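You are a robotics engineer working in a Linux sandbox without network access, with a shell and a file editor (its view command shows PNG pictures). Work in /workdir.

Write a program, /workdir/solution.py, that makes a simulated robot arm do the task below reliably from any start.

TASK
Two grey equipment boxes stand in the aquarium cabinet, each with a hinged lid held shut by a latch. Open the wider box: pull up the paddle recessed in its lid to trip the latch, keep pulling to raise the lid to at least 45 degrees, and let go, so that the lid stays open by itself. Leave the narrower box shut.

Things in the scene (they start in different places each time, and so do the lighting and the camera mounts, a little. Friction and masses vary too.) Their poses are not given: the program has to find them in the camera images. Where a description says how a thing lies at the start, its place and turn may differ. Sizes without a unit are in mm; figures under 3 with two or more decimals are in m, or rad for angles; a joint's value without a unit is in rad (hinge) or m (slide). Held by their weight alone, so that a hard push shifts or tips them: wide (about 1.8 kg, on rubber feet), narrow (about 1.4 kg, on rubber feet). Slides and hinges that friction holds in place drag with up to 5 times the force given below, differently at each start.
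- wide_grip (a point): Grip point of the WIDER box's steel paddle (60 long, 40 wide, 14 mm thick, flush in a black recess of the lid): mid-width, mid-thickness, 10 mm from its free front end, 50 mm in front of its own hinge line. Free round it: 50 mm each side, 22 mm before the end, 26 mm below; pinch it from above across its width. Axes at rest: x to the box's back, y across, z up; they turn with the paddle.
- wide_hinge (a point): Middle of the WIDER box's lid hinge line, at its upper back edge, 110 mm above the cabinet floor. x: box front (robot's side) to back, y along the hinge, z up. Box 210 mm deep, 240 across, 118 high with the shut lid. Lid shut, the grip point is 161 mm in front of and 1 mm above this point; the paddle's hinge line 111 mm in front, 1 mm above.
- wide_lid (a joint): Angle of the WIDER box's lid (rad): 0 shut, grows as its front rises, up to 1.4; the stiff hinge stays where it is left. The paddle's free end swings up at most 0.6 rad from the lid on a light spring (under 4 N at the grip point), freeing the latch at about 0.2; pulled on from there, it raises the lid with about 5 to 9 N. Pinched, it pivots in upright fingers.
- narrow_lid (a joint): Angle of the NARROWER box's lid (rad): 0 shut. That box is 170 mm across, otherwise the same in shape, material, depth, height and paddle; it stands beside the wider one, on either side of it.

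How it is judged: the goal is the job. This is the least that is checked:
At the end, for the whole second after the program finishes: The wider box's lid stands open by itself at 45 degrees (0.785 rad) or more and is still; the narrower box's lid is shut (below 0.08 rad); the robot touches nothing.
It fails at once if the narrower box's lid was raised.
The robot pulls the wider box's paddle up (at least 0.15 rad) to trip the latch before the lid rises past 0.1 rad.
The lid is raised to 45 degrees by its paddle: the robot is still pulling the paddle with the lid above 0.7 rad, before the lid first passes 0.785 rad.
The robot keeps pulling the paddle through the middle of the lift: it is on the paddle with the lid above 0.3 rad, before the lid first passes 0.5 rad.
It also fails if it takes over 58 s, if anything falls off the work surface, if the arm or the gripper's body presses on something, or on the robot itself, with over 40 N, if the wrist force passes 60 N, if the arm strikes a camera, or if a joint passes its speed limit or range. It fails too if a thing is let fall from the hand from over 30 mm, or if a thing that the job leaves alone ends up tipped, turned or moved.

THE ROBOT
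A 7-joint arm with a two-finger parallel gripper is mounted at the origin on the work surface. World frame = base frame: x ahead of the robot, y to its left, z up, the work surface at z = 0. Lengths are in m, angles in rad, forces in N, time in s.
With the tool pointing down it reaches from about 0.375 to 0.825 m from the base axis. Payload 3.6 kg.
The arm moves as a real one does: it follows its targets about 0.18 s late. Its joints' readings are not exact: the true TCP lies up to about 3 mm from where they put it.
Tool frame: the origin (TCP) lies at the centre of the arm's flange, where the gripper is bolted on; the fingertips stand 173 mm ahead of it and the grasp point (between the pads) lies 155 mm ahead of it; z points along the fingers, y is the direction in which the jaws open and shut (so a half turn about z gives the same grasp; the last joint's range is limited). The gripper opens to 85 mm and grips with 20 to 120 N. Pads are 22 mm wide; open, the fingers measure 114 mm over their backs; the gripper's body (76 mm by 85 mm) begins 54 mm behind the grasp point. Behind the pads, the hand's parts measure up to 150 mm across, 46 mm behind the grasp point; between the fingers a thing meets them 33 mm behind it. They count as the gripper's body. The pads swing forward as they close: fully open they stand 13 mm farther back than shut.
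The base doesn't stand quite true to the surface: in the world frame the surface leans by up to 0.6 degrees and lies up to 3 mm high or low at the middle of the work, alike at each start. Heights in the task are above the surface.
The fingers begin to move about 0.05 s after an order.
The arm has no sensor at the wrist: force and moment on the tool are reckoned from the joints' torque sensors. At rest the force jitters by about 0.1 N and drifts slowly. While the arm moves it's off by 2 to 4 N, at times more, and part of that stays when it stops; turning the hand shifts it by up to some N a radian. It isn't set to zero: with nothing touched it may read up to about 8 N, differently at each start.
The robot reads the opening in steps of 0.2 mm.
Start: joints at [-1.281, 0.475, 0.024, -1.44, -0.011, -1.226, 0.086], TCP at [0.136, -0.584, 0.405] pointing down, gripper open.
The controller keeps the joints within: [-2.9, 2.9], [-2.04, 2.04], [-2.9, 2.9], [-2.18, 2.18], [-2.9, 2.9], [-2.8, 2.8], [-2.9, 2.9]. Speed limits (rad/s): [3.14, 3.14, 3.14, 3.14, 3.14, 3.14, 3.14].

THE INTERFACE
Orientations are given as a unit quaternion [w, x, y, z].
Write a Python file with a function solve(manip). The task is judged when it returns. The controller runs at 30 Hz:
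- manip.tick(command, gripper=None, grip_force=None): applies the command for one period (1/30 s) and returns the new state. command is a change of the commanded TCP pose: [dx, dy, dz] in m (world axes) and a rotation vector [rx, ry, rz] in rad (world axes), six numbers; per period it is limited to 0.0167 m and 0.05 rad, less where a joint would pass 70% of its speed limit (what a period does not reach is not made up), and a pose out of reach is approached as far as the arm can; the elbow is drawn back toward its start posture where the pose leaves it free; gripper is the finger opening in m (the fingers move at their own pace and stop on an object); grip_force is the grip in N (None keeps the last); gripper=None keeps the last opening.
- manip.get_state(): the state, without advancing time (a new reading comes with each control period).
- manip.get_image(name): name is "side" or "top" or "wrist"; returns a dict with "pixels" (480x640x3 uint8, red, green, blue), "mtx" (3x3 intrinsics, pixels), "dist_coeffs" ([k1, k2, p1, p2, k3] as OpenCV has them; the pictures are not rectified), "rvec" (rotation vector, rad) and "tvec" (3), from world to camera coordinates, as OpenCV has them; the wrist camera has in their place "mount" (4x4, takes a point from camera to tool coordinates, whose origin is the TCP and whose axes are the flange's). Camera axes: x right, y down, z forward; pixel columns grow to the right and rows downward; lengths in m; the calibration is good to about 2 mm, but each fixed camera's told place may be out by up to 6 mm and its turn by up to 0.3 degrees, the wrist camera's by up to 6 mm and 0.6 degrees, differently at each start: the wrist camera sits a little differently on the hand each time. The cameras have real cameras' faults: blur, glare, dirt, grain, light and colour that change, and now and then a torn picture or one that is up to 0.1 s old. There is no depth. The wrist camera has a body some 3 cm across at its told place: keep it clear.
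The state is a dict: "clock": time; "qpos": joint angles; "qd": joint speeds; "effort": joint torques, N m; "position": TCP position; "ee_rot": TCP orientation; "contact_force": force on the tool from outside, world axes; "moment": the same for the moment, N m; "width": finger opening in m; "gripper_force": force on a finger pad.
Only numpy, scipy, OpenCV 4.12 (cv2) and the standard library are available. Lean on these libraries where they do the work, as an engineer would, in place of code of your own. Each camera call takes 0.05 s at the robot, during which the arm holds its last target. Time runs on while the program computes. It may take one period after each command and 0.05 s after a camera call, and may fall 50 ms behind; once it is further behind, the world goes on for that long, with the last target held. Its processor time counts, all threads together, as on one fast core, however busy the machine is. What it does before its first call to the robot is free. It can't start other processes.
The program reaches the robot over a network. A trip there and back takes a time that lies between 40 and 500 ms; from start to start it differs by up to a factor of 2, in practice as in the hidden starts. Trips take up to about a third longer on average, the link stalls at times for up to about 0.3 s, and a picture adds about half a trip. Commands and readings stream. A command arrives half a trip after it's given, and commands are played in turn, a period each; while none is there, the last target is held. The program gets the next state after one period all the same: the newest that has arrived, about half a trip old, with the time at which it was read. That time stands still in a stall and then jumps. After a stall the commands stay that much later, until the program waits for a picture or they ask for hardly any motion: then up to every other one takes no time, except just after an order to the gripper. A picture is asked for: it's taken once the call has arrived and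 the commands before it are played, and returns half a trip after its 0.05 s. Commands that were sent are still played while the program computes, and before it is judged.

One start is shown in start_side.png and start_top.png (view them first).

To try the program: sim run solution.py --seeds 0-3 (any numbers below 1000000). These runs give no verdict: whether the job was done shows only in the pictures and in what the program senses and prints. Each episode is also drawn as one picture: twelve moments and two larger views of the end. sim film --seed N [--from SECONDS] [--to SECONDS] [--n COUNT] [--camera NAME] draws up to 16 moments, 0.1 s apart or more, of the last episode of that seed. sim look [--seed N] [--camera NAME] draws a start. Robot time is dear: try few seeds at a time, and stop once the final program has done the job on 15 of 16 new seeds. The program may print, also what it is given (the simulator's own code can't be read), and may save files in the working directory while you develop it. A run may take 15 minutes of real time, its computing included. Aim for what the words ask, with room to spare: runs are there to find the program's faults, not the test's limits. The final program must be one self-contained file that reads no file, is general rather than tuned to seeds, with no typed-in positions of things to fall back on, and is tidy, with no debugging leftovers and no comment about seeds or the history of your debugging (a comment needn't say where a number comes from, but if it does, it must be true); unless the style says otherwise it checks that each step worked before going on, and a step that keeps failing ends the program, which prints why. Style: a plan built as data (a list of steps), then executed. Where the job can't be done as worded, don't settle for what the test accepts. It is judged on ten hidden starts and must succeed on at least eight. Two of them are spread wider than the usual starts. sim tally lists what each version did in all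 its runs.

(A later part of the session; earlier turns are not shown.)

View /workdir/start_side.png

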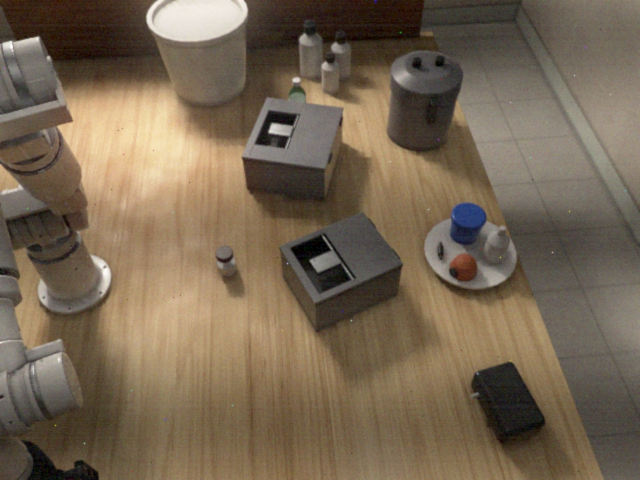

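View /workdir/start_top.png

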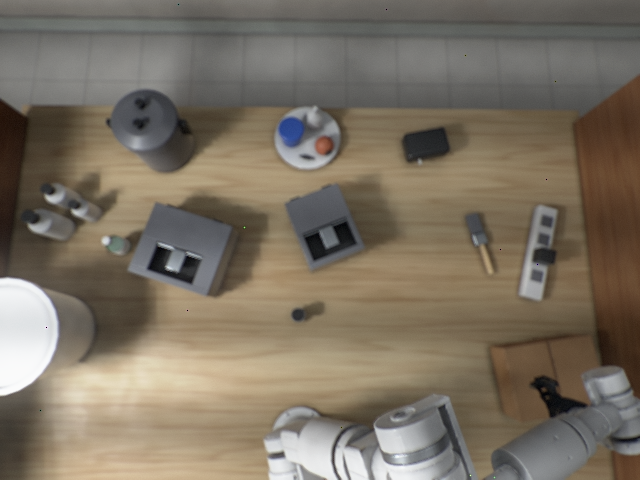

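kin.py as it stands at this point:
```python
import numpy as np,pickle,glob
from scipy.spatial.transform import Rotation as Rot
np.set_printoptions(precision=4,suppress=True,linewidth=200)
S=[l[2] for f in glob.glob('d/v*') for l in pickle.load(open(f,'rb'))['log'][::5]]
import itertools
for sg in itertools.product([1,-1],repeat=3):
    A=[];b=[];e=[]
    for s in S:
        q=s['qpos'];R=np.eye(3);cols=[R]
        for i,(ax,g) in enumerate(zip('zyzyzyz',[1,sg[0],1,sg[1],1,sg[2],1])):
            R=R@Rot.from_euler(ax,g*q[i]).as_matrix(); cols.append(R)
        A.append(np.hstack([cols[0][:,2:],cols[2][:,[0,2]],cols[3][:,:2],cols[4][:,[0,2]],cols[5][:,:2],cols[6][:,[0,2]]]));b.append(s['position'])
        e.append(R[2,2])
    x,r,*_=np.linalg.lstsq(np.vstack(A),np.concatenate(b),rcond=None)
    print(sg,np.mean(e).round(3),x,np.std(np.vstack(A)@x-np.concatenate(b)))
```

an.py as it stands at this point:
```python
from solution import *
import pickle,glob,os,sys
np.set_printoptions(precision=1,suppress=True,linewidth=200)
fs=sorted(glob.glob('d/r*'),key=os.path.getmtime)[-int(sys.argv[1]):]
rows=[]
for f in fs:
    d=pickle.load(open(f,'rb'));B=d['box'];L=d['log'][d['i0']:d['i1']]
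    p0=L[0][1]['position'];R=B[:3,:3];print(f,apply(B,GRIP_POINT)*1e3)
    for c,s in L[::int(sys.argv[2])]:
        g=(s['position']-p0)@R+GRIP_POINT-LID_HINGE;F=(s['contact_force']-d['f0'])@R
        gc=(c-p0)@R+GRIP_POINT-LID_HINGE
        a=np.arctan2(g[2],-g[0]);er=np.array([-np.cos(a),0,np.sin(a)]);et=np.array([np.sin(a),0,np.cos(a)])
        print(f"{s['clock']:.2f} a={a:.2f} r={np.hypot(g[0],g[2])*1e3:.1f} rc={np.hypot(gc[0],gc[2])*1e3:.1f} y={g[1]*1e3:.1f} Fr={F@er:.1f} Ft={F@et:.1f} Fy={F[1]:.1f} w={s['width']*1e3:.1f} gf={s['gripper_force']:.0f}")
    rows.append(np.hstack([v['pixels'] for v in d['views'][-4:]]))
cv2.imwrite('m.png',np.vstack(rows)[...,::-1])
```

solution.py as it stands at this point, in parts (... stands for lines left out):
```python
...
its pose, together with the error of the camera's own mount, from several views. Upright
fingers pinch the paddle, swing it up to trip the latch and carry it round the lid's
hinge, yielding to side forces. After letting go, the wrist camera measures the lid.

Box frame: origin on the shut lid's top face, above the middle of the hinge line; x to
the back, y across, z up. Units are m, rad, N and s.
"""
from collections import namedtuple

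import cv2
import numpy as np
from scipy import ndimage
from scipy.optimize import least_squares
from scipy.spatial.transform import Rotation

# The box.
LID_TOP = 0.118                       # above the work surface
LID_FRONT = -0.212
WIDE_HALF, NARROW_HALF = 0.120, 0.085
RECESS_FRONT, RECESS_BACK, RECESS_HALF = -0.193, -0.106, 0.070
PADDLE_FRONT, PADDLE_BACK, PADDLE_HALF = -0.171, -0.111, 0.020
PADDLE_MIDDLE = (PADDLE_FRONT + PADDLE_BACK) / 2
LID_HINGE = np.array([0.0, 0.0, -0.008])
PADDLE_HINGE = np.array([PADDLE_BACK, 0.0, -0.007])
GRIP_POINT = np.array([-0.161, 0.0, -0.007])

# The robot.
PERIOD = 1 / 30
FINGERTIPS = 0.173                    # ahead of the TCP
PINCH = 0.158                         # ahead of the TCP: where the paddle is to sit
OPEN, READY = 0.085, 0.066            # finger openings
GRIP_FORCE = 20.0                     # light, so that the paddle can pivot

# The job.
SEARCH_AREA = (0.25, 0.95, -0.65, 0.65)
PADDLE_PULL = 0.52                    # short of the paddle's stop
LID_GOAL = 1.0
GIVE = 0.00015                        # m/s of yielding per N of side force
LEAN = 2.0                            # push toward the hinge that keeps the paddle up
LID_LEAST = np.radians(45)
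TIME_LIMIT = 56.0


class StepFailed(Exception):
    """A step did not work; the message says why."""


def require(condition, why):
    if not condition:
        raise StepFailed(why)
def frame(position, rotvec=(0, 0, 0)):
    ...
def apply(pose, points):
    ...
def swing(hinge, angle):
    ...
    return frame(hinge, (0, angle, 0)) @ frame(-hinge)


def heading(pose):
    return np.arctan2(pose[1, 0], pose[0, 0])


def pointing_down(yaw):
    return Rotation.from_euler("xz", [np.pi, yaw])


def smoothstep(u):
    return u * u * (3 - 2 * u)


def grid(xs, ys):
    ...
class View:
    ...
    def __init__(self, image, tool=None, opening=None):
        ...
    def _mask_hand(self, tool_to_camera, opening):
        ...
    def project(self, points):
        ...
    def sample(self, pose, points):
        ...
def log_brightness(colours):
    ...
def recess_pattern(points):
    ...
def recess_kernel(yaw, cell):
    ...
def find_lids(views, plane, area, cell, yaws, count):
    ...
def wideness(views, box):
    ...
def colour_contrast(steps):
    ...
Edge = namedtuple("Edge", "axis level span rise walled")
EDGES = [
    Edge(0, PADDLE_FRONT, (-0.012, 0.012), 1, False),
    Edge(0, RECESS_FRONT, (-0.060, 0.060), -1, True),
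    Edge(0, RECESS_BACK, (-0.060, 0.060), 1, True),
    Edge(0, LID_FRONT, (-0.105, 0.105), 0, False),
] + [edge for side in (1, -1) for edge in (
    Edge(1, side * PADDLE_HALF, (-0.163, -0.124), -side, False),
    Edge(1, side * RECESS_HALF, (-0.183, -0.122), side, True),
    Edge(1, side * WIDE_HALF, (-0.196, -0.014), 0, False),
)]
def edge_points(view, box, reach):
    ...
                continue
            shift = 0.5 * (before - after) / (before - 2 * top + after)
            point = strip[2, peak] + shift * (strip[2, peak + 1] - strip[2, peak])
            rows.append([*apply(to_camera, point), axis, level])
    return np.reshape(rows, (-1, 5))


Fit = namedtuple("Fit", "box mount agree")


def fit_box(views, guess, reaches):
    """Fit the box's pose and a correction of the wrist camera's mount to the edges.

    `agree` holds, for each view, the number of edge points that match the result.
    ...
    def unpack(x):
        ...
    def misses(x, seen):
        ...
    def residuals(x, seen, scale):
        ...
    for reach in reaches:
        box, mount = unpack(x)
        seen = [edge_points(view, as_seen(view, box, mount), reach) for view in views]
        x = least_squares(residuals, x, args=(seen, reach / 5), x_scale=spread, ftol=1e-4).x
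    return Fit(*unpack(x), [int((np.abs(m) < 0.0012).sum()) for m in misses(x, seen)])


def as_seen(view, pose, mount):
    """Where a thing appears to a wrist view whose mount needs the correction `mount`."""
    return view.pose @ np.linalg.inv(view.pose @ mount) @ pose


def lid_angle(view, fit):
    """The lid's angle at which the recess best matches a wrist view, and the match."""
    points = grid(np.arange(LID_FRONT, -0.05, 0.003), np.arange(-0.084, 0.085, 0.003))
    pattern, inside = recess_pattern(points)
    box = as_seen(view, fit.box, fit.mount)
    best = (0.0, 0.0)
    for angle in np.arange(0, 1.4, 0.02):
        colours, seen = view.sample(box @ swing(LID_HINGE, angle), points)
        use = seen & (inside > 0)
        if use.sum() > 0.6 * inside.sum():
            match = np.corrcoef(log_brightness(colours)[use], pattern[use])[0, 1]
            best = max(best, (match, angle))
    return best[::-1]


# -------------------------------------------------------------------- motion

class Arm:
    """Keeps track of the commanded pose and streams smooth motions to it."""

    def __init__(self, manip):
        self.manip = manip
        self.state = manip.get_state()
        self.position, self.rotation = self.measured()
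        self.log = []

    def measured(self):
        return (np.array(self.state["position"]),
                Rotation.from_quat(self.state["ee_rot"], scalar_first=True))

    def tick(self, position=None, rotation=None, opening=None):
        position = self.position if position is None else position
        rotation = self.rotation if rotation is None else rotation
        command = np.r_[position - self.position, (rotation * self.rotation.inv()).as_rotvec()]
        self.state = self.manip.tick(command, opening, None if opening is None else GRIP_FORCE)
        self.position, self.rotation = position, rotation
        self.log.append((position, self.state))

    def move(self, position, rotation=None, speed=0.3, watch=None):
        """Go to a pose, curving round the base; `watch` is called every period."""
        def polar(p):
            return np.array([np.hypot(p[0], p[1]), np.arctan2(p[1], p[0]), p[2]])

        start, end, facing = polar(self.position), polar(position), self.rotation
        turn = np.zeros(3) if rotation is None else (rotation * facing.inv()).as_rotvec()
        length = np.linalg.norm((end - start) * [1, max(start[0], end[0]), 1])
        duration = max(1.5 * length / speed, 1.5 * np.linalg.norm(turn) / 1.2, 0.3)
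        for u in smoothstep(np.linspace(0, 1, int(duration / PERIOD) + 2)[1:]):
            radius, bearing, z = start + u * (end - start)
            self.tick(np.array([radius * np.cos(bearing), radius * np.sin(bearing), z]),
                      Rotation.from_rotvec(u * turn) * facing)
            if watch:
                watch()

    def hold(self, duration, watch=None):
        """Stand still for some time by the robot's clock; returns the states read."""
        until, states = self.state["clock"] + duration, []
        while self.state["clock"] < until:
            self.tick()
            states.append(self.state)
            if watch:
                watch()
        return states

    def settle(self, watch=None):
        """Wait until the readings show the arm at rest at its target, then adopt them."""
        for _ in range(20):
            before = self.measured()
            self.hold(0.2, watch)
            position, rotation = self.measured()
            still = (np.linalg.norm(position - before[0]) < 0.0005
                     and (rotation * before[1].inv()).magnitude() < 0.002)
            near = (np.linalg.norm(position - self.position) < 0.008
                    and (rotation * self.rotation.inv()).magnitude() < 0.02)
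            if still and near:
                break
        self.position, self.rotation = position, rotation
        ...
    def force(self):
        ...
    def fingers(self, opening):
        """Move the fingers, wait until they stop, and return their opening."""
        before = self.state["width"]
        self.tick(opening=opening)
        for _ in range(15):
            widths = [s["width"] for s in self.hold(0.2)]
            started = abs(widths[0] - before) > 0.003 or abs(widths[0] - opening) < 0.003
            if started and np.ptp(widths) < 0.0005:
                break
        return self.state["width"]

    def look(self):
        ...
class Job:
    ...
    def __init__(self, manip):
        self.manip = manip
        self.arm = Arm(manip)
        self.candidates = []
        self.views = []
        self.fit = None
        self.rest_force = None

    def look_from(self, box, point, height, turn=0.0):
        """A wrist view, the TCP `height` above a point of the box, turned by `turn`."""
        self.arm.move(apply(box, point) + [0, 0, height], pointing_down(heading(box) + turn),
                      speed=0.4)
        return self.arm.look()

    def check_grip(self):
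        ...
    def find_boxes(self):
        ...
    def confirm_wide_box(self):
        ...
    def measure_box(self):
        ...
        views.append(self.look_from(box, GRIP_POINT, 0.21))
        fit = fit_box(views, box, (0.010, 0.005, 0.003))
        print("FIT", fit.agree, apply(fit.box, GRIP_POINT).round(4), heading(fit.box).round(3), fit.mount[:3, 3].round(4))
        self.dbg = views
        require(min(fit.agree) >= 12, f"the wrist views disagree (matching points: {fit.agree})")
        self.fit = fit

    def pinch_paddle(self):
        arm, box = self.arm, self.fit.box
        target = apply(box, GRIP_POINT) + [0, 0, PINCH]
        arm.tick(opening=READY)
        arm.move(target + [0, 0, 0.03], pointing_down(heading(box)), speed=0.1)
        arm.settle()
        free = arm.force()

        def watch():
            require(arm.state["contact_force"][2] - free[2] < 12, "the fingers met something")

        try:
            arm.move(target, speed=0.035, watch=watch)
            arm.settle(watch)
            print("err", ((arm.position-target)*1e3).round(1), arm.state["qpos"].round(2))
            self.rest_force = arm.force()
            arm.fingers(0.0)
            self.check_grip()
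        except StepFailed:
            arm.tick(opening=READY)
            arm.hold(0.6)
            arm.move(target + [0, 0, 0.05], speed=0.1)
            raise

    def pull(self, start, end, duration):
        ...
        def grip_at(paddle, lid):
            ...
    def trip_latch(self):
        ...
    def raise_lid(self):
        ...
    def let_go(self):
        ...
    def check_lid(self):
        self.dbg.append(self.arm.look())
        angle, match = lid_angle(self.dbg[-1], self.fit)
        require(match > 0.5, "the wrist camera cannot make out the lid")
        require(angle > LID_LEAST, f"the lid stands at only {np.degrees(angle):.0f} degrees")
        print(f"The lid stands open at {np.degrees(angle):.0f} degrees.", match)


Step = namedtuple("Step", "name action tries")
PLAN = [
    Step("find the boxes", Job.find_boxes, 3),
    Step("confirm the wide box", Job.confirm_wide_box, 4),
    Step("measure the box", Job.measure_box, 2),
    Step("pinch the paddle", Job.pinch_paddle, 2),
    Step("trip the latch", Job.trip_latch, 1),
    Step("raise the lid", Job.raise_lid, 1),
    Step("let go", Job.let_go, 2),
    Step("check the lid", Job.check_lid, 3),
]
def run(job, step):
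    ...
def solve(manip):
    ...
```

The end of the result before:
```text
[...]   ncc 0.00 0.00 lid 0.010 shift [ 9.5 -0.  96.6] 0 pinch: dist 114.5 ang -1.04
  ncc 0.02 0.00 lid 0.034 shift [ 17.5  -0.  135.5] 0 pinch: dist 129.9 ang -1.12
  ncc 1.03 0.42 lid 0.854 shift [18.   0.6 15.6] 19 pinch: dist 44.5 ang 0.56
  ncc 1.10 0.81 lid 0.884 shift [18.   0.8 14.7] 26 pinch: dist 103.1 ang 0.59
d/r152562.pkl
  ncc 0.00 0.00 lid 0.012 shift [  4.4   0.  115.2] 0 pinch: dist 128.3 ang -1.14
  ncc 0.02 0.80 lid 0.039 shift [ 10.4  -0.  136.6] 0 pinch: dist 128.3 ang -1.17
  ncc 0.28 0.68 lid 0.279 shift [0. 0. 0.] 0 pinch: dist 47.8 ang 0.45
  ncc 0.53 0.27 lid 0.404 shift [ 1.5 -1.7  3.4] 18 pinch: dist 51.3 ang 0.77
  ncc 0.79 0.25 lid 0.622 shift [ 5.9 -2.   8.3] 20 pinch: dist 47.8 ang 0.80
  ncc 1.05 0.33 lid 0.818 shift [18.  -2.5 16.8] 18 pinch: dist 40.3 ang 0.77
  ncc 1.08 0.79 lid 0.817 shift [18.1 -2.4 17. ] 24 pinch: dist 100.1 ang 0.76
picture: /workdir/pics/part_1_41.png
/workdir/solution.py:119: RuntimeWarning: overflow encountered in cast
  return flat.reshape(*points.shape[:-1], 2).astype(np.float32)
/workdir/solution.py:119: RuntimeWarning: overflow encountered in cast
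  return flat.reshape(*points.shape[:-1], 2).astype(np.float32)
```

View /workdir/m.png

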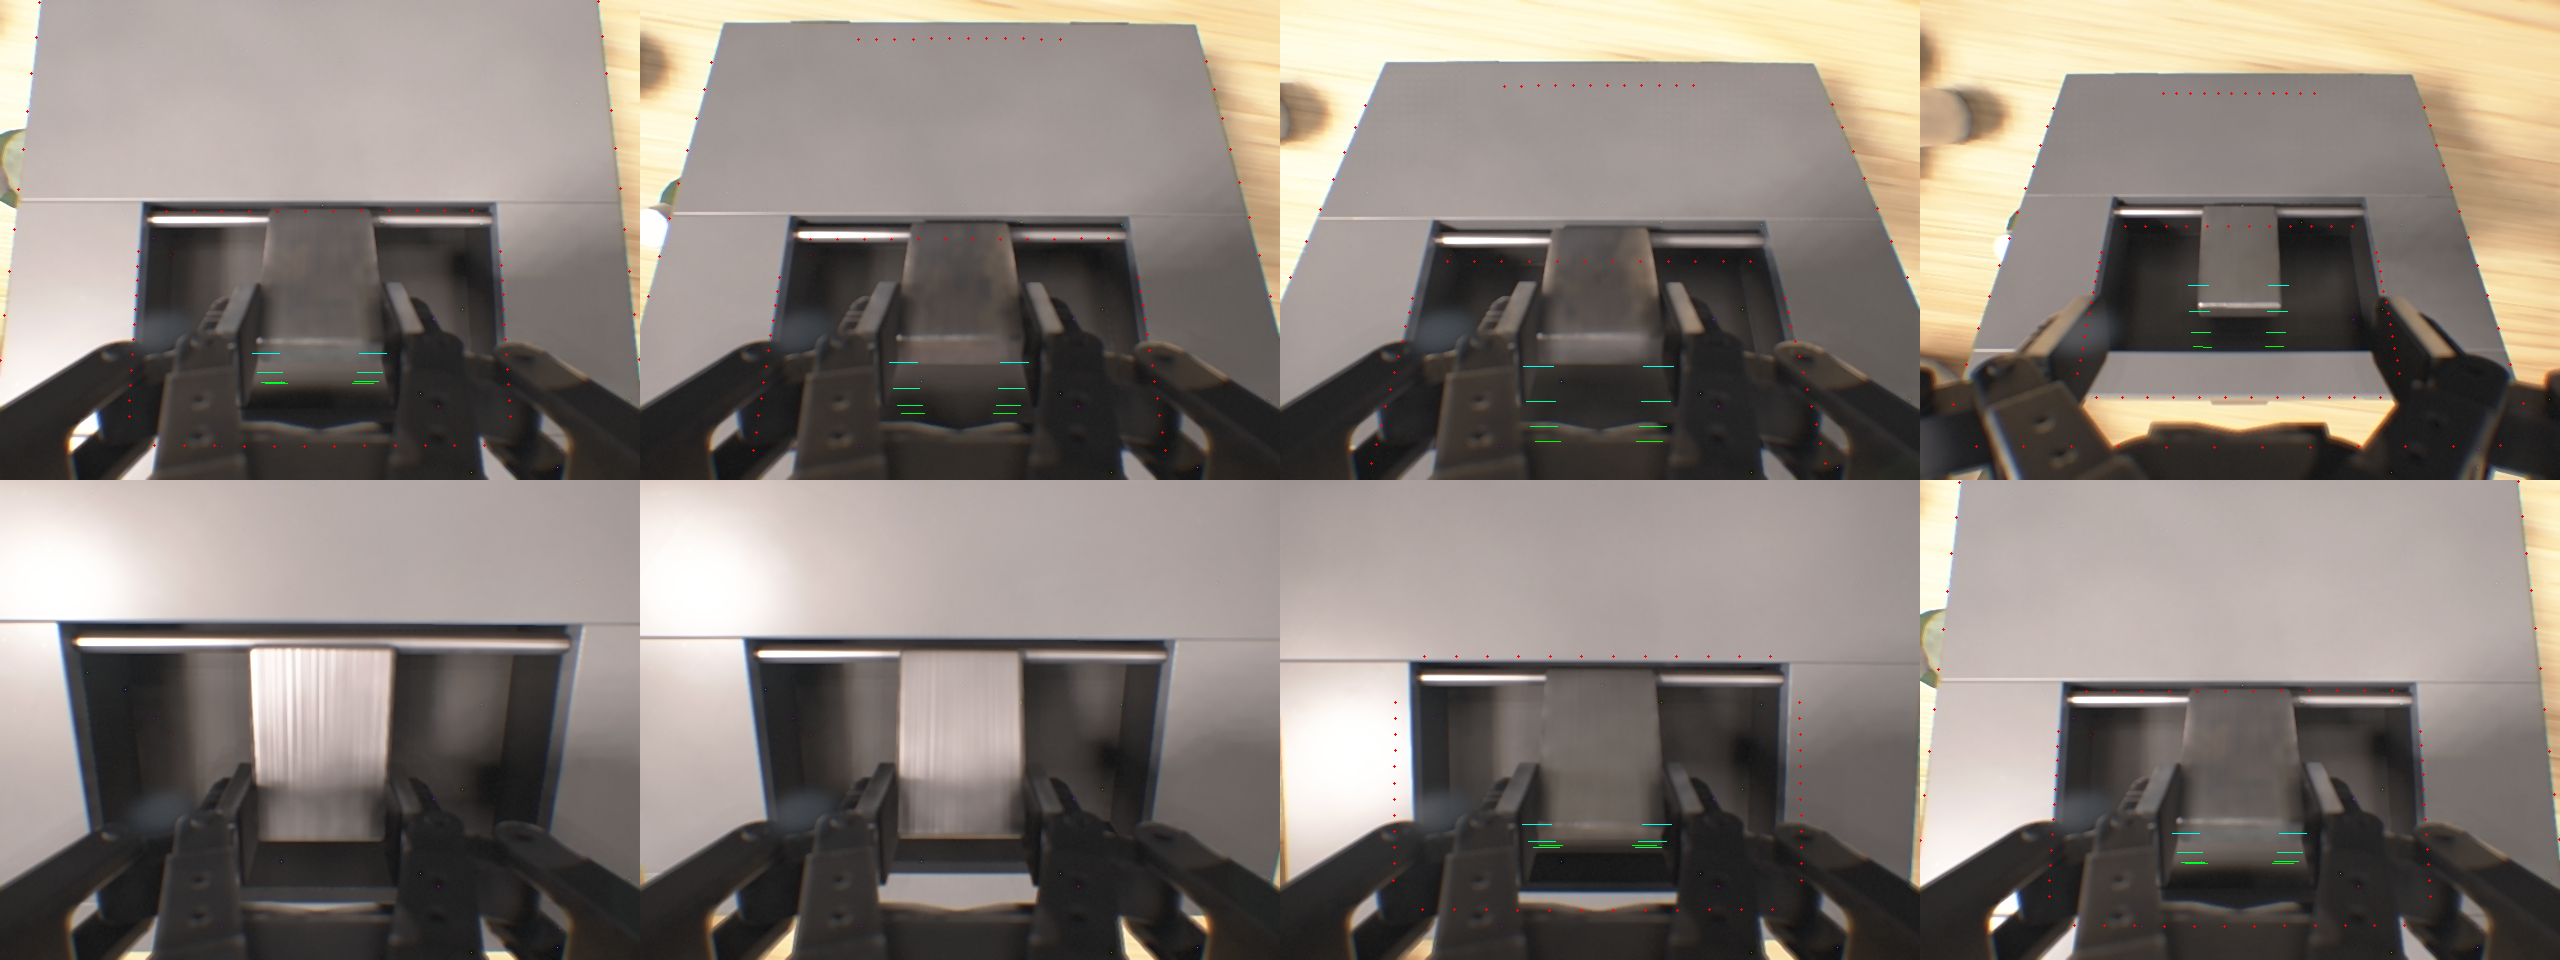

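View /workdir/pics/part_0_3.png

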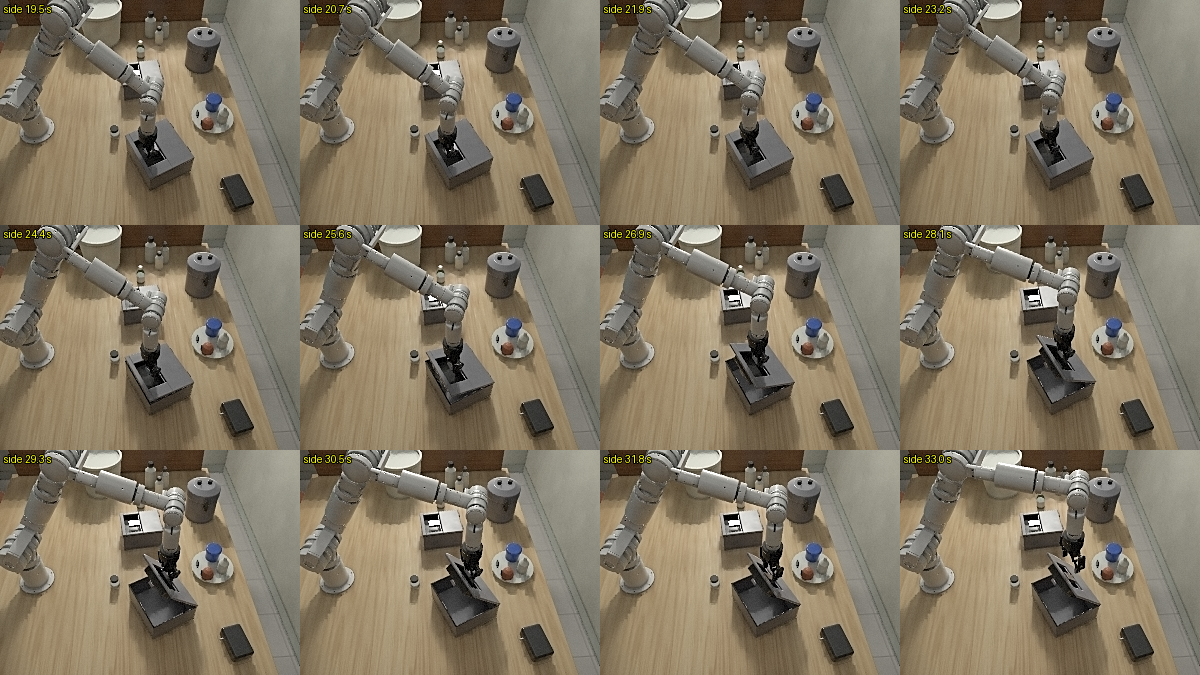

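```bash
cd /workdir; cat > pnp.py <<'E'
from solution import *
import pickle,glob,os
np.set_printoptions(precision=1,suppress=True,linewidth=200)
d=pickle.load(open('d/r152562.pkl','rb'))
pts={-1:[(146,74),(492,74),(104,195),(535,197),(54,350),(585,350)],-2:[(105,63),(533,64),(40,217),(603,219)],-3:[(83,23),(556,24),(35,213),(606,215)]}
for k,uv in pts.items():
    v=View.__new__(View);v.__dict__=d['views'][k]
    P=np.array([[x,y,0] for x in(-.000,-.106,-.193) for y in(.12,-.12)])[:len(uv)]
    T=np.linalg.inv(v.pose@d['mount'])@d['box']
    f=lambda x:(cv2.projectPoints(apply(T@frame(x[:3])@swing(LID_HINGE,x[3]),P),np.zeros(3),np.zeros(3),v.mtx,v.dist)[0].reshape(-1,2)-uv).ravel()
    r=least_squares(f,[0,0,0,.9]);print(k,r.x[:3]*1e3,round(r.x[3],3),r.fun)
E
python3 pnp.py; sim film --seed 41 --from 22 --to 40.7 --n 4 --camera side;  sim film --seed 41 --from 22 --to 40.7 --n 4 --camera top
```

View /workdir/pics/part_2_41.png

```text
-1 [32.3 -2.7  2.2] 0.811 [-0.4  0.3  1.  -0.2  0.4  1.5 -0.7 -1.  -0.2  0.1  0.1 -0.5]
-2 [31.8 -3.2  0.5] 0.822 [ 1.2  0.8  1.2 -0.8 -0.9  1.3 -0.9 -1.3]
-3 [15.3 -2.4  0.9] 0.61 [ 0.9  0.5 -0.1 -1.1 -0.5  1.5 -0.2 -1. ]
picture: /workdir/pics/part_2_41.png
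picture: /workdir/pics/part_3_41.png
```

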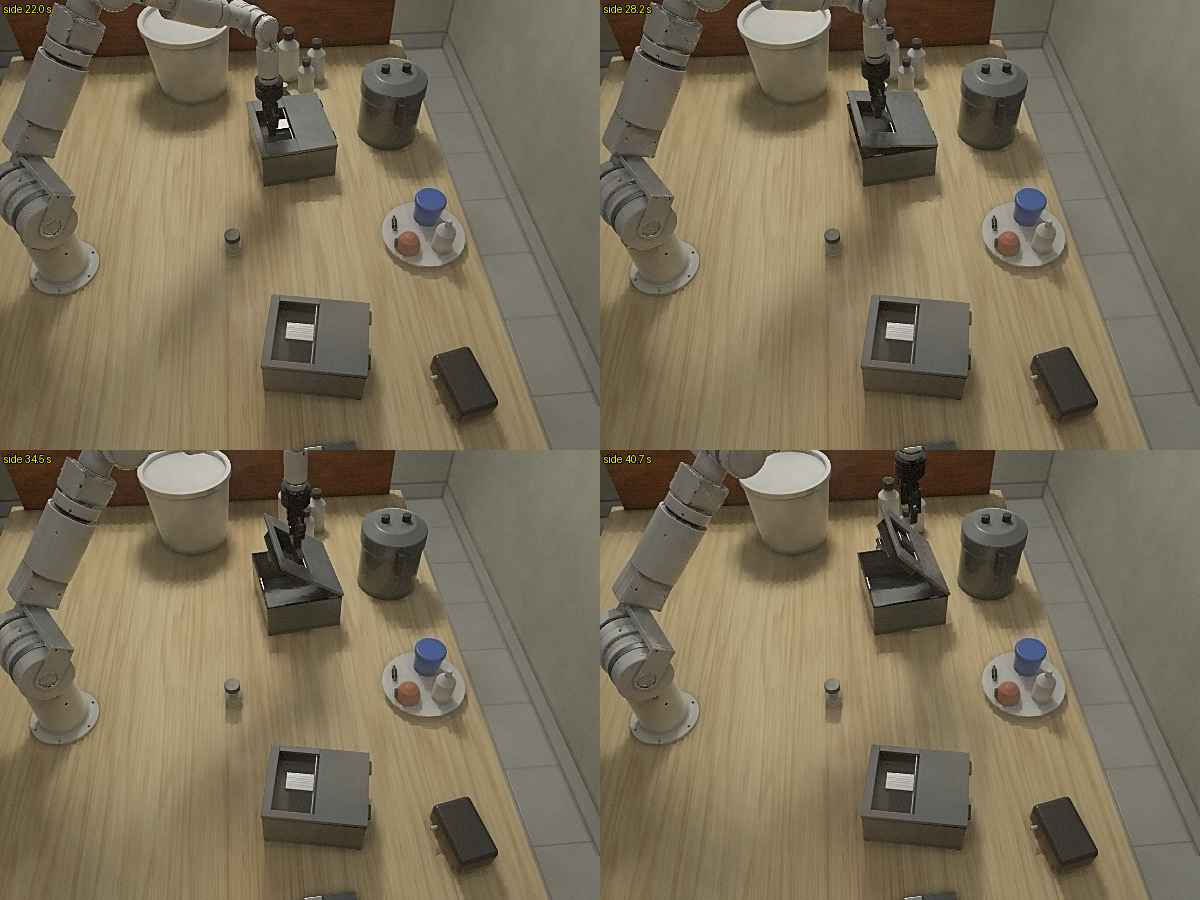

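```bash
cd /workdir; cat > kin.py <<'E'
import numpy as np,pickle,glob
from scipy.spatial.transform import Rotation as Rot
from scipy.optimize import least_squares
np.set_printoptions(precision=4,suppress=True,linewidth=200)
S=[l[-1] for f in glob.glob('d/[vr]*') for l in pickle.load(open(f,'rb'))['log'][::4]]
Q=np.array([s['qpos'] for s in S]);P=np.array([s['position'] for s in S]);RR=Rot.from_quat([s['ee_rot'] for s in S],scalar_first=True)
for sg in([1,1,1,-1,1,-1,1],[1,1,1,-1,-1,-1,1],[1,1,-1,-1,1,-1,1],[1,1,1,-1,1,-1,-1]):
    R=Rot.identity(len(Q));C=[]
    for i,ax in enumerate('zyzyzyz'):
        R=R*Rot.from_euler(ax,sg[i]*Q[:,i:i+1]);C.append(R.as_matrix())
    e=(R.inv()*RR);print(sg,e.mean().as_rotvec(),(e*e.mean().inv()).magnitude().std())
    A=np.concatenate([C[0][:,:,[0,1,2]],C[2][:,:,[0,1,2]],C[4][:,:,[0,1,2]],C[5][:,:,[0,2]]],2).reshape(-1,11)
    x=np.linalg.lstsq(A,P.ravel(),rcond=None)[0];print(x,np.std(A@x-P.ravel()))
    k=[2,5,8,10];x=np.linalg.lstsq(A[:,k],P.ravel(),rcond=None)[0];print(x,np.std(A[:,k]@x-P.ravel()))
E
python3 kin.py
```

```text
[1, 1, 1, -1, 1, -1, 1] [-0.     -0.      3.1412] 1.161612822575614e-16
[ 0.      0.0709  0.2478 -0.     -0.0607  0.4887  0.     -0.0558  0.396  -0.      0.1431] 7.758253888205373e-16
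[3.1143 0.5731 0.3532 3.0997] 0.02300659539076365
[1, 1, 1, -1, -1, -1, 1] [ 0.0112 -0.109   3.1135] 0.07990490777739115
[ 0.0011  0.0715  0.1084  0.0004 -0.1737  0.488  -0.      0.0566  0.3959  0.0009  0.0029] 0.0002995527366350912
[-0.07    0.4631  0.4178 -0.2039] 0.019947063946519114
[1, 1, -1, -1, 1, -1, 1] [-0.0348  0.0943  2.9639] 0.148563735845934
[ 0.8282 -0.0796 -0.074  -0.0327  0.0403  0.5106 -0.0018 -0.006   0.3816  0.801  -0.1351] 0.007841474096459355
[-0.5575  0.5276  0.3715 -0.625 ] 0.026243413057443713
[1, 1, 1, -1, 1, -1, -1] [-0.      0.      3.1179] 0.749970354857014
[ 0.      0.0709  0.2478 -0.     -0.0607  0.4887  0.     -0.0558  0.396  -0.      0.1431] 7.758253888205373e-16
[3.1143 0.5731 0.3532 3.0997] 0.02300659539076365
```

```bash
cd /workdir; python3 - <<'E'
s=open('solution.py').read()
# --- fitting
a=s.index("Fit = namedtuple");b=s.index("# -------------------------------------------------------------------- motion")
s=s[:a]+'''def as_seen(view, pose, mount):
    """Where a thing appears to a wrist view whose mount needs the correction `mount`."""
    return view.pose @ np.linalg.inv(view.pose @ mount) @ pose


def fit_edges(views, model, spread, reaches):
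    """Fit parameters, expected within `spread` of zero, to the lid's edges.

    `model` turns them into the lid's pose and a correction of the camera's mount.
    Returns them and, for each view, the number of edge points that agree.
    """
    def misses(x, seen):
        lid, mount = model(x)
        result = []
        for view, rows in zip(views, seen):
            camera = np.linalg.inv(lid) @ view.pose @ mount
            rays = rows[:, :3] @ camera[:3, :3].T
            hits = camera[:3, 3] - rays * camera[2, 3] / rays[:, 2:]
            result.append(np.where(rows[:, 3] == 0, hits[:, 0], hits[:, 1]) - rows[:, 4])
        return result

    def residuals(x, seen, scale):
        # Only the edges get a robust loss; the expected spreads count in full.
        miss = np.concatenate(misses(x, seen))
        robust = np.sign(miss) * scale * np.sqrt(np.log1p((miss / scale) ** 2))
        return np.r_[robust / 0.0012, x / spread]

    x = np.zeros(len(spread))
    for reach in reaches:
        seen = [edge_points(view, as_seen(view, *model(x)), reach) for view in views]
        x = least_squares(residuals, x, args=(seen, reach / 5), x_scale=spread, ftol=1e-4).x
    return x, [int((np.abs(miss) < 0.0012).sum()) for miss in misses(x, seen)]


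Fit = namedtuple("Fit", "box mount agree")


def fit_box(views, guess, reaches):
    """The shut box's pose and the correction of the wrist camera's mount."""
    level = frame((*guess[:2, 3], LID_TOP), (0, 0, heading(guess)))

    def model(x):
        return level @ frame(x[:3], x[3:6]), frame(x[6:9], x[9:])

    spread = [0.03, 0.03, 0.004, 0.008, 0.008, 0.2] + [0.004] * 3 + [0.007] * 3
    x, agree = fit_edges(views, model, spread, reaches)
    return Fit(*model(x), agree)


Lid = namedtuple("Lid", "angle shift agree")


def fit_lid(view, fit):
    """The lid's angle in a wrist view, allowing for a box that has slid."""
    points = grid(np.arange(LID_FRONT, -0.06, 0.005), np.arange(-0.0825, 0.083, 0.005))
    pattern, inside = recess_pattern(points)
    box = as_seen(view, fit.box, fit.mount)

    def match(guess):
        slid, angle = guess
        colours, seen = view.sample(box @ frame((slid, 0, 0)) @ swing(LID_HINGE, angle), points)
        use = seen & (inside > 0)
        if use.sum() < 0.5 * inside.sum():
            return -1
        return np.corrcoef(log_brightness(colours)[use], pattern[use])[0, 1]

    slid, angle = max(product(np.arange(-0.016, 0.05, 0.008), np.arange(0.3, 1.4, 0.03)), key=match)

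    def model(x):
        moved = frame((slid + x[0], x[1], 0), (0, 0, x[2]))
        return fit.box @ moved @ swing(LID_HINGE, angle + x[3]), fit.mount

    x, (agree,) = fit_edges([view], model, [0.02, 0.01, 0.03, 0.1], (0.010, 0.005, 0.003))
    return Lid(angle + x[3], np.hypot(slid + x[0], x[1]), agree)


'''+s[b:]
s=s.replace("from collections import namedtuple\n","from collections import namedtuple\nfrom itertools import product\n")
s=s.replace('''def pointing_down(yaw):
    return Rotation.from_euler("xz", [np.pi, yaw])
''','''def hand_facing(yaw, tilt=0.0):
    """The tool pointing down, its x along `yaw`, its flange then tilted that way."""
    return Rotation.from_euler("xyz", [np.pi, tilt, yaw])


def holding(point, yaw, tilt):
    """The tool pose that puts the pinch on a point."""
    rotation = hand_facing(yaw, tilt)
    return point - rotation.apply([0, 0, PINCH]), rotation


def tilts_in_reach(point, yaw):
    """The least and the greatest tilt allowed to a hand that pinches a point."""
    def in_reach(tilt):
        position, rotation = holding(point, yaw, tilt)
        wrist = position - rotation.apply([0, 0, WRIST])
        return ARM_SPAN[0] < np.linalg.norm(wrist - SHOULDER) < ARM_SPAN[1]

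    tilts = [tilt for tilt in np.linspace(*TILT_RANGE, 50) if in_reach(tilt)]
    require(tilts, "the paddle is out of reach")
    return tilts[0], tilts[-1]
''').replace("pointing_down(","hand_facing(")
s=s.replace("GRIP_FORCE = 20.0                     # light, so that the paddle can pivot\n",'''LIGHT_GRIP, FIRM_GRIP = 20.0, 32.0    # to let the paddle pivot, and to turn it along
SHOULDER = np.array([0, 0, 0.248])
WRIST = 0.143                         # behind the TCP
ARM_SPAN = (0.46, 0.855)              # shoulder to wrist, clear of folded and stretched
TILT_RANGE = (-0.32, 0.55)            # clear of a straight wrist and of things behind the box
''')
a=s.index("PADDLE_PULL =");b=s.index("class StepFailed")
s=s[:a]+'''PADDLE_PULL = 0.58                    # just short of the paddle's stop
LID_GOAL = 1.0
LID_LEAST = np.radians(45)
LEAD = 1.1                            # the hand turns this much faster than the lid
GIVE = 0.0002                         # m/s of yielding per N beyond the loads below
EASY_LOADS = ([-7, -3], [1, 3])       # least, most: outward from the hinge, and along it


'''+s[b:]
s=s.replace("def tick(self, position=None, rotation=None, opening=None):","def tick(self, position=None, rotation=None, opening=None, grip=None):").replace("None if opening is None else GRIP_FORCE","grip")
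s=s.replace("        self.tick(opening=opening)\n","        self.tick(opening=opening, grip=LIGHT_GRIP)\n")
a=s.index("    def pinch_paddle");b=s.index("Step = namedtuple")
s=s[:a]+'''    def grip_at(self, paddle, lid):
        """Where the grip point is at given angles of the paddle and the lid."""
        return apply(self.fit.box @ swing(LID_HINGE, lid) @ swing(PADDLE_HINGE, paddle), GRIP_POINT)

    def pinch_paddle(self):
        arm, yaw = self.arm, heading(self.fit.box)
        self.last_tilt = tilts_in_reach(self.grip_at(PADDLE_PULL, LID_GOAL), yaw)[1]
        self.first_tilt = tilts_in_reach(self.grip_at(0, 0), yaw)[0]
        target, rotation = holding(self.grip_at(0, 0), yaw, self.first_tilt)
        arm.tick(opening=READY)
        arm.move(target + [0, 0, 0.03], rotation, speed=0.1)
        arm.settle()
        free = arm.force()

        def watch():
            require(arm.state["contact_force"][2] - free[2] < 12, "the fingers met something")

        try:
            arm.move(target, rotation, speed=0.035, watch=watch)
            arm.settle(watch)
            print("err", ((arm.position-target)*1e3).round(1), arm.state["qpos"].round(2), self.first_tilt, self.last_tilt)
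            self.rest_force = arm.force()
            arm.fingers(0.0)
            self.check_grip()
        except StepFailed:
            arm.fingers(READY)
            arm.move(target + [0, 0, 0.05], speed=0.1)
            raise

    def pull(self, path, duration):
        """Carry the paddle along `path`: progress 0..1 -> (paddle, lid, hand tilt, grip).

        The hand gives way to loads that would only drag the box about.
        """
        arm, box = self.arm, self.fit.box
        hinge, yaw = apply(box, LID_HINGE), heading(box)
        offset = arm.position + arm.rotation.apply([0, 0, PINCH]) - self.grip_at(*path(0)[:2])
        given, clock = np.zeros(2), arm.state["clock"]
        for u in smoothstep(np.linspace(0, 1, int(duration / PERIOD))):
            paddle, lid, tilt, grip = path(u)
            point = self.grip_at(paddle, lid)
            axes = np.array([(point - hinge) / np.linalg.norm(point - hinge), box[:3, 1]])
            force = arm.state["contact_force"] - self.rest_force
            require(np.linalg.norm(force) < 35, "the paddle resists too hard")
            if arm.state["clock"] > clock:
                clock, load = arm.state["clock"], axes @ force
                given += GIVE * PERIOD * np.clip(load - np.clip(load, *EASY_LOADS), -8, 8)
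            arm.tick(*holding(point + offset + given @ axes, yaw, tilt), grip=grip)
            self.check_grip()
        print("given", given.round(4))

    def trip_latch(self):
        self.i0 = len(self.arm.log)
        self.dbg = [self.arm.look()]
        self.pull(lambda u: (u * PADDLE_PULL, 0, self.first_tilt, LIGHT_GRIP), 2.0)
        self.dbg.append(self.arm.look())

    def raise_lid(self):
        # A paddle that pivots in the fingers adds their friction to the stiff hinge's, and
        # the box starts to tip and slide. So the hand turns a little ahead of the lid, over
        # as much of the lift's end as the arm's reach allows, and that friction helps.
        def path(u):
            lid = u * LID_GOAL
            tilt = max(self.first_tilt, self.last_tilt - LEAD * (LID_GOAL - lid))
            return PADDLE_PULL, lid, tilt, FIRM_GRIP if tilt > self.first_tilt else LIGHT_GRIP

        self.pull(path, 7.0)
        self.dbg.append(self.arm.look())
        print(fit_lid(self.dbg[-1], self.fit))

    def let_go(self):
        arm = self.arm
        require(arm.fingers(READY) > READY - 0.005, "the fingers did not open")
        self.i1 = len(self.arm.log)
        clear = self.grip_at(PADDLE_PULL, LID_GOAL) + [0, 0, 0.06]
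        yaw = heading(self.fit.box)
        arm.move(*holding(clear, yaw, min(0.2, tilts_in_reach(clear, yaw)[1])), speed=0.1)
        arm.fingers(OPEN)

    def check_lid(self):
        self.dbg.append(self.arm.look())
        lid = fit_lid(self.dbg[-1], self.fit)
        print(lid)
        require(lid.agree >= 15, "the wrist camera cannot make out the lid")
        require(lid.angle > LID_LEAST, f"the lid stands at only {np.degrees(lid.angle):.0f} degrees")
        print(f"The lid stands open at {np.degrees(lid.angle):.0f} degrees; "
              f"the box has moved {lid.shift * 1000:.0f} mm.")


'''+s[b:]
s=s.replace("        self.rest_force = None\n","        self.first_tilt = self.last_tilt = None\n        self.rest_force = None\n")
open('solution.py','w').write(s)
t=open('an.py').read()
t=t.replace("p0=L[0][1]['position']","pin=lambda s:Rotation.from_quat(s['ee_rot'],scalar_first=True).apply([0,0,PINCH]);p0=L[0][1]['position']+pin(L[0][1])").replace("g=(s['position']-p0)","g=(s['position']+pin(s)-p0)").replace(" rc={np.hypot(gc[0],gc[2])*1e3:.1f}"," q={s['qpos'][3:]} Fx={F[0]:.1f} Fz={F[2]:.1f}")
open('an.py','w').write(t)
E
cat > lid.py <<'E'
from solution import *
import pickle,glob,os,sys,time
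for f in sorted(glob.glob('d/r*'),key=os.path.getmtime)[-int(sys.argv[1]):]:
    d=pickle.load(open(f,'rb'))
    for vd in d['views'][-2:]:
        v=View.__new__(View);v.__dict__=dict(vd,pixels=vd['pixels'].astype(np.float32));t=time.time()
        print(f,fit_lid(v,Fit(d['box'],d['mount'],0)),time.time()-t)
E
python3 lid.py 2; sim run solution.py --seeds 3-3; python3 an.py 1 10
```

View /workdir/m.png

```text
d/r212740.pkl Lid(angle=np.float64(0.8432495872525094), shift=np.float64(0.03314494399001854), agree=23) 0.09454679489135742
d/r212740.pkl Lid(angle=np.float64(0.8972954873175361), shift=np.float64(0.027615962501334173), agree=32) 0.1017756462097168
d/r152562.pkl Lid(angle=np.float64(0.27235805362259047), shift=np.float64(0.041189273752517734), agree=8) 0.09479522705078125
d/r152562.pkl Lid(angle=np.float64(0.8480247889899878), shift=np.float64(0.028088280022502), agree=29) 0.10151839256286621
seed 3: ran (35.83 s, 0.78 s of it while the program computed)
  peaks (forces smoothed over 0.04 s; joint_speed as a share of its limit): {'wrist_N': 16.26, 'joint_speed': 0.35}
  printed:
    find the boxes 0.0
    confirm the wide box 5.7667
    FIT [57, 35, 43, 33] [ 0.538  -0.2235  0.1143] 0.43 [-0.0024 -0.0003  0.0025]
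    measure the box 14.8833
    err [-0.5 -1.1 -0. ] [-0.51  0.49  0.08 -1.8   0.33 -0.67 -1.11] -0.32 0.55
    pinch the paddle 19.9417
    given [ 0.0001 -0.0006]
    trip the latch 23.0583
    given [-0.0028 -0.    ]
    Lid(angle=np.float64(0.9401858259608641), shift=np.float64(0.0022369192702185263), agree=17)
    raise the lid 30.9167
    let go 33.8083
    Lid(angle=np.float64(0.9535118173252417), shift=np.float64(0.0018376682606123032), agree=35)
    The lid stands open at 55 degrees; the box has moved 2 mm.
    check the lid 34.3
seed 3 drawn, picture: /workdir/pics/film_9_3.png
1 run
d/r335284.pkl [ 538.  -223.5  114.3]
19.98 a=0.01 r=161.0 q=[-1.8  0.3 -0.7 -1.1] Fx=0.6 Fz=4.0 y=0.0 Fr=-0.5 Ft=4.0 Fy=-0.2 w=39.5 gf=27
20.57 a=0.01 r=161.0 q=[-1.8  0.3 -0.7 -1.1] Fx=1.4 Fz=3.0 y=0.0 Fr=-1.4 Ft=3.0 Fy=-1.8 w=39.5 gf=27
20.90 a=0.01 r=161.1 q=[-1.8  0.3 -0.7 -1.1] Fx=5.9 Fz=0.6 y=0.1 Fr=-5.9 Ft=0.6 Fy=-6.8 w=39.5 gf=26
21.23 a=0.01 r=162.0 q=[-1.8  0.3 -0.7 -1.1] Fx=4.0 Fz=-1.9 y=1.0 Fr=-4.0 Ft=-1.8 Fy=-6.0 w=39.5 gf=26
21.57 a=0.03 r=163.1 q=[-1.8  0.3 -0.7 -1.1] Fx=2.4 Fz=-8.1 y=2.3 Fr=-2.6 Ft=-8.0 Fy=-6.3 w=39.5 gf=26
21.90 a=0.09 r=161.8 q=[-1.8  0.3 -0.7 -1.1] Fx=-1.4 Fz=-9.1 y=2.1 Fr=0.5 Ft=-9.2 Fy=-1.1 w=39.5 gf=25
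22.23 a=0.15 r=158.0 q=[-1.8  0.3 -0.7 -1.1] Fx=-4.6 Fz=-7.7 y=1.1 Fr=3.4 Ft=-8.2 Fy=0.9 w=39.5 gf=25
22.57 a=0.18 r=155.8 q=[-1.8  0.3 -0.7 -1.1] Fx=-5.3 Fz=-8.6 y=0.6 Fr=3.7 Ft=-9.4 Fy=2.1 w=39.5 gf=24
23.16 a=0.18 r=155.4 q=[-1.8  0.3 -0.7 -1.1] Fx=-3.2 Fz=-9.7 y=0.5 Fr=1.4 Ft=-10.1 Fy=1.6 w=39.5 gf=24
23.49 a=0.19 r=154.8 q=[-1.8  0.3 -0.7 -1.1] Fx=-3.0 Fz=-10.6 y=0.4 Fr=1.0 Ft=-11.0 Fy=1.1 w=39.5 gf=24
23.82 a=0.20 r=154.4 q=[-1.8  0.3 -0.7 -1.1] Fx=-1.3 Fz=-10.8 y=0.4 Fr=-0.8 Ft=-10.8 Fy=-0.3 w=39.5 gf=24
24.16 a=0.22 r=154.7 q=[-1.8  0.3 -0.7 -1.1] Fx=0.6 Fz=-13.4 y=0.7 Fr=-3.4 Ft=-13.0 Fy=-2.3 w=39.5 gf=24
24.49 a=0.25 r=154.8 q=[-1.7  0.3 -0.8 -1.1] Fx=1.7 Fz=-13.6 y=0.9 Fr=-5.0 Ft=-12.7 Fy=-3.8 w=39.5 gf=23
24.82 a=0.29 r=155.2 q=[-1.7  0.3 -0.8 -1.1] Fx=0.7 Fz=-14.3 y=0.9 Fr=-4.8 Ft=-13.5 Fy=-1.8 w=39.5 gf=23
25.16 a=0.34 r=155.2 q=[-1.7  0.3 -0.8 -1. ] Fx=-0.2 Fz=-12.5 y=0.9 Fr=-3.9 Ft=-11.9 Fy=-0.3 w=39.5 gf=23
25.49 a=0.40 r=156.0 q=[-1.7  0.3 -0.8 -1. ] Fx=-2.2 Fz=-13.9 y=0.9 Fr=-3.4 Ft=-13.7 Fy=0.8 w=39.2 gf=39
25.82 a=0.47 r=156.1 q=[-1.7  0.2 -0.9 -0.9] Fx=-1.9 Fz=-12.8 y=0.5 Fr=-4.1 Ft=-12.3 Fy=0.8 w=39.2 gf=39
26.16 a=0.53 r=155.4 q=[-1.6  0.1 -1.  -0.8] Fx=-1.9 Fz=-12.8 y=0.3 Fr=-4.8 Ft=-12.1 Fy=1.2 w=39.2 gf=39
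26.49 a=0.60 r=155.2 q=[-1.5  0.1 -1.  -0.8] Fx=-3.0 Fz=-14.1 y=0.4 Fr=-5.4 Ft=-13.3 Fy=1.9 w=39.2 gf=39
26.82 a=0.67 r=155.0 q=[-1.5  0.  -1.1 -0.7] Fx=-2.5 Fz=-13.3 y=0.5 Fr=-6.3 Ft=-12.0 Fy=0.6 w=39.2 gf=39
27.16 a=0.74 r=154.9 q=[-1.4 -0.  -1.2 -0.7] Fx=-2.1 Fz=-13.9 y=0.4 Fr=-7.9 Ft=-11.7 Fy=-1.1 w=39.2 gf=39
27.49 a=0.81 r=154.8 q=[-1.3 -0.1 -1.3 -0.6] Fx=-1.8 Fz=-14.0 y=0.1 Fr=-8.9 Ft=-10.9 Fy=2.3 w=39.2 gf=39
27.82 a=0.88 r=154.3 q=[-1.2 -0.1 -1.4 -0.6] Fx=-4.7 Fz=-13.8 y=-0.4 Fr=-7.6 Ft=-12.4 Fy=-1.3 w=39.2 gf=39
28.16 a=0.95 r=154.2 q=[-1.1 -0.2 -1.5 -0.6] Fx=0.1 Fz=-15.8 y=-0.2 Fr=-12.9 Ft=-9.1 Fy=-0.2 w=39.2 gf=39
28.49 a=1.00 r=154.2 q=[-1.1 -0.2 -1.6 -0.5] Fx=-1.2 Fz=-16.0 y=0.1 Fr=-12.9 Ft=-9.6 Fy=-0.4 w=39.2 gf=38
28.82 a=1.06 r=154.1 q=[-1.  -0.2 -1.7 -0.5] Fx=-0.4 Fz=-16.6 y=0.1 Fr=-14.3 Ft=-8.5 Fy=0.1 w=39.2 gf=39
29.16 a=1.10 r=153.8 q=[-0.9 -0.3 -1.8 -0.5] Fx=-1.2 Fz=-16.2 y=-0.3 Fr=-13.8 Ft=-8.4 Fy=0.8 w=39.2 gf=39
29.49 a=1.13 r=153.7 q=[-0.9 -0.3 -1.8 -0.5] Fx=-0.1 Fz=-14.5 y=-0.7 Fr=-13.1 Ft=-6.3 Fy=-0.9 w=39.2 gf=39
29.82 a=1.16 r=153.5 q=[-0.8 -0.3 -1.9 -0.5] Fx=-3.1 Fz=-11.4 y=-0.9 Fr=-9.2 Ft=-7.4 Fy=-0.2 w=39.2 gf=39
30.16 a=1.18 r=153.3 q=[-0.8 -0.3 -1.9 -0.5] Fx=-4.5 Fz=-8.4 y=-0.5 Fr=-6.1 Ft=-7.4 Fy=-3.5 w=39.2 gf=39
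30.49 a=1.18 r=153.1 q=[-0.8 -0.3 -1.9 -0.5] Fx=-4.5 Fz=-7.7 y=-0.2 Fr=-5.4 Ft=-7.0 Fy=-5.5 w=39.2 gf=39
31.21 a=1.18 r=153.1 q=[-0.8 -0.3 -1.9 -0.5] Fx=-4.1 Fz=-5.8 y=-0.1 Fr=-3.8 Ft=-6.0 Fy=-5.5 w=39.2 gf=39
31.54 a=1.20 r=152.3 q=[-0.8 -0.3 -1.9 -0.5] Fx=-0.5 Fz=-0.2 y=3.9 Fr=-0.1 Ft=-0.5 Fy=-0.3 w=66.0 gf=0
```

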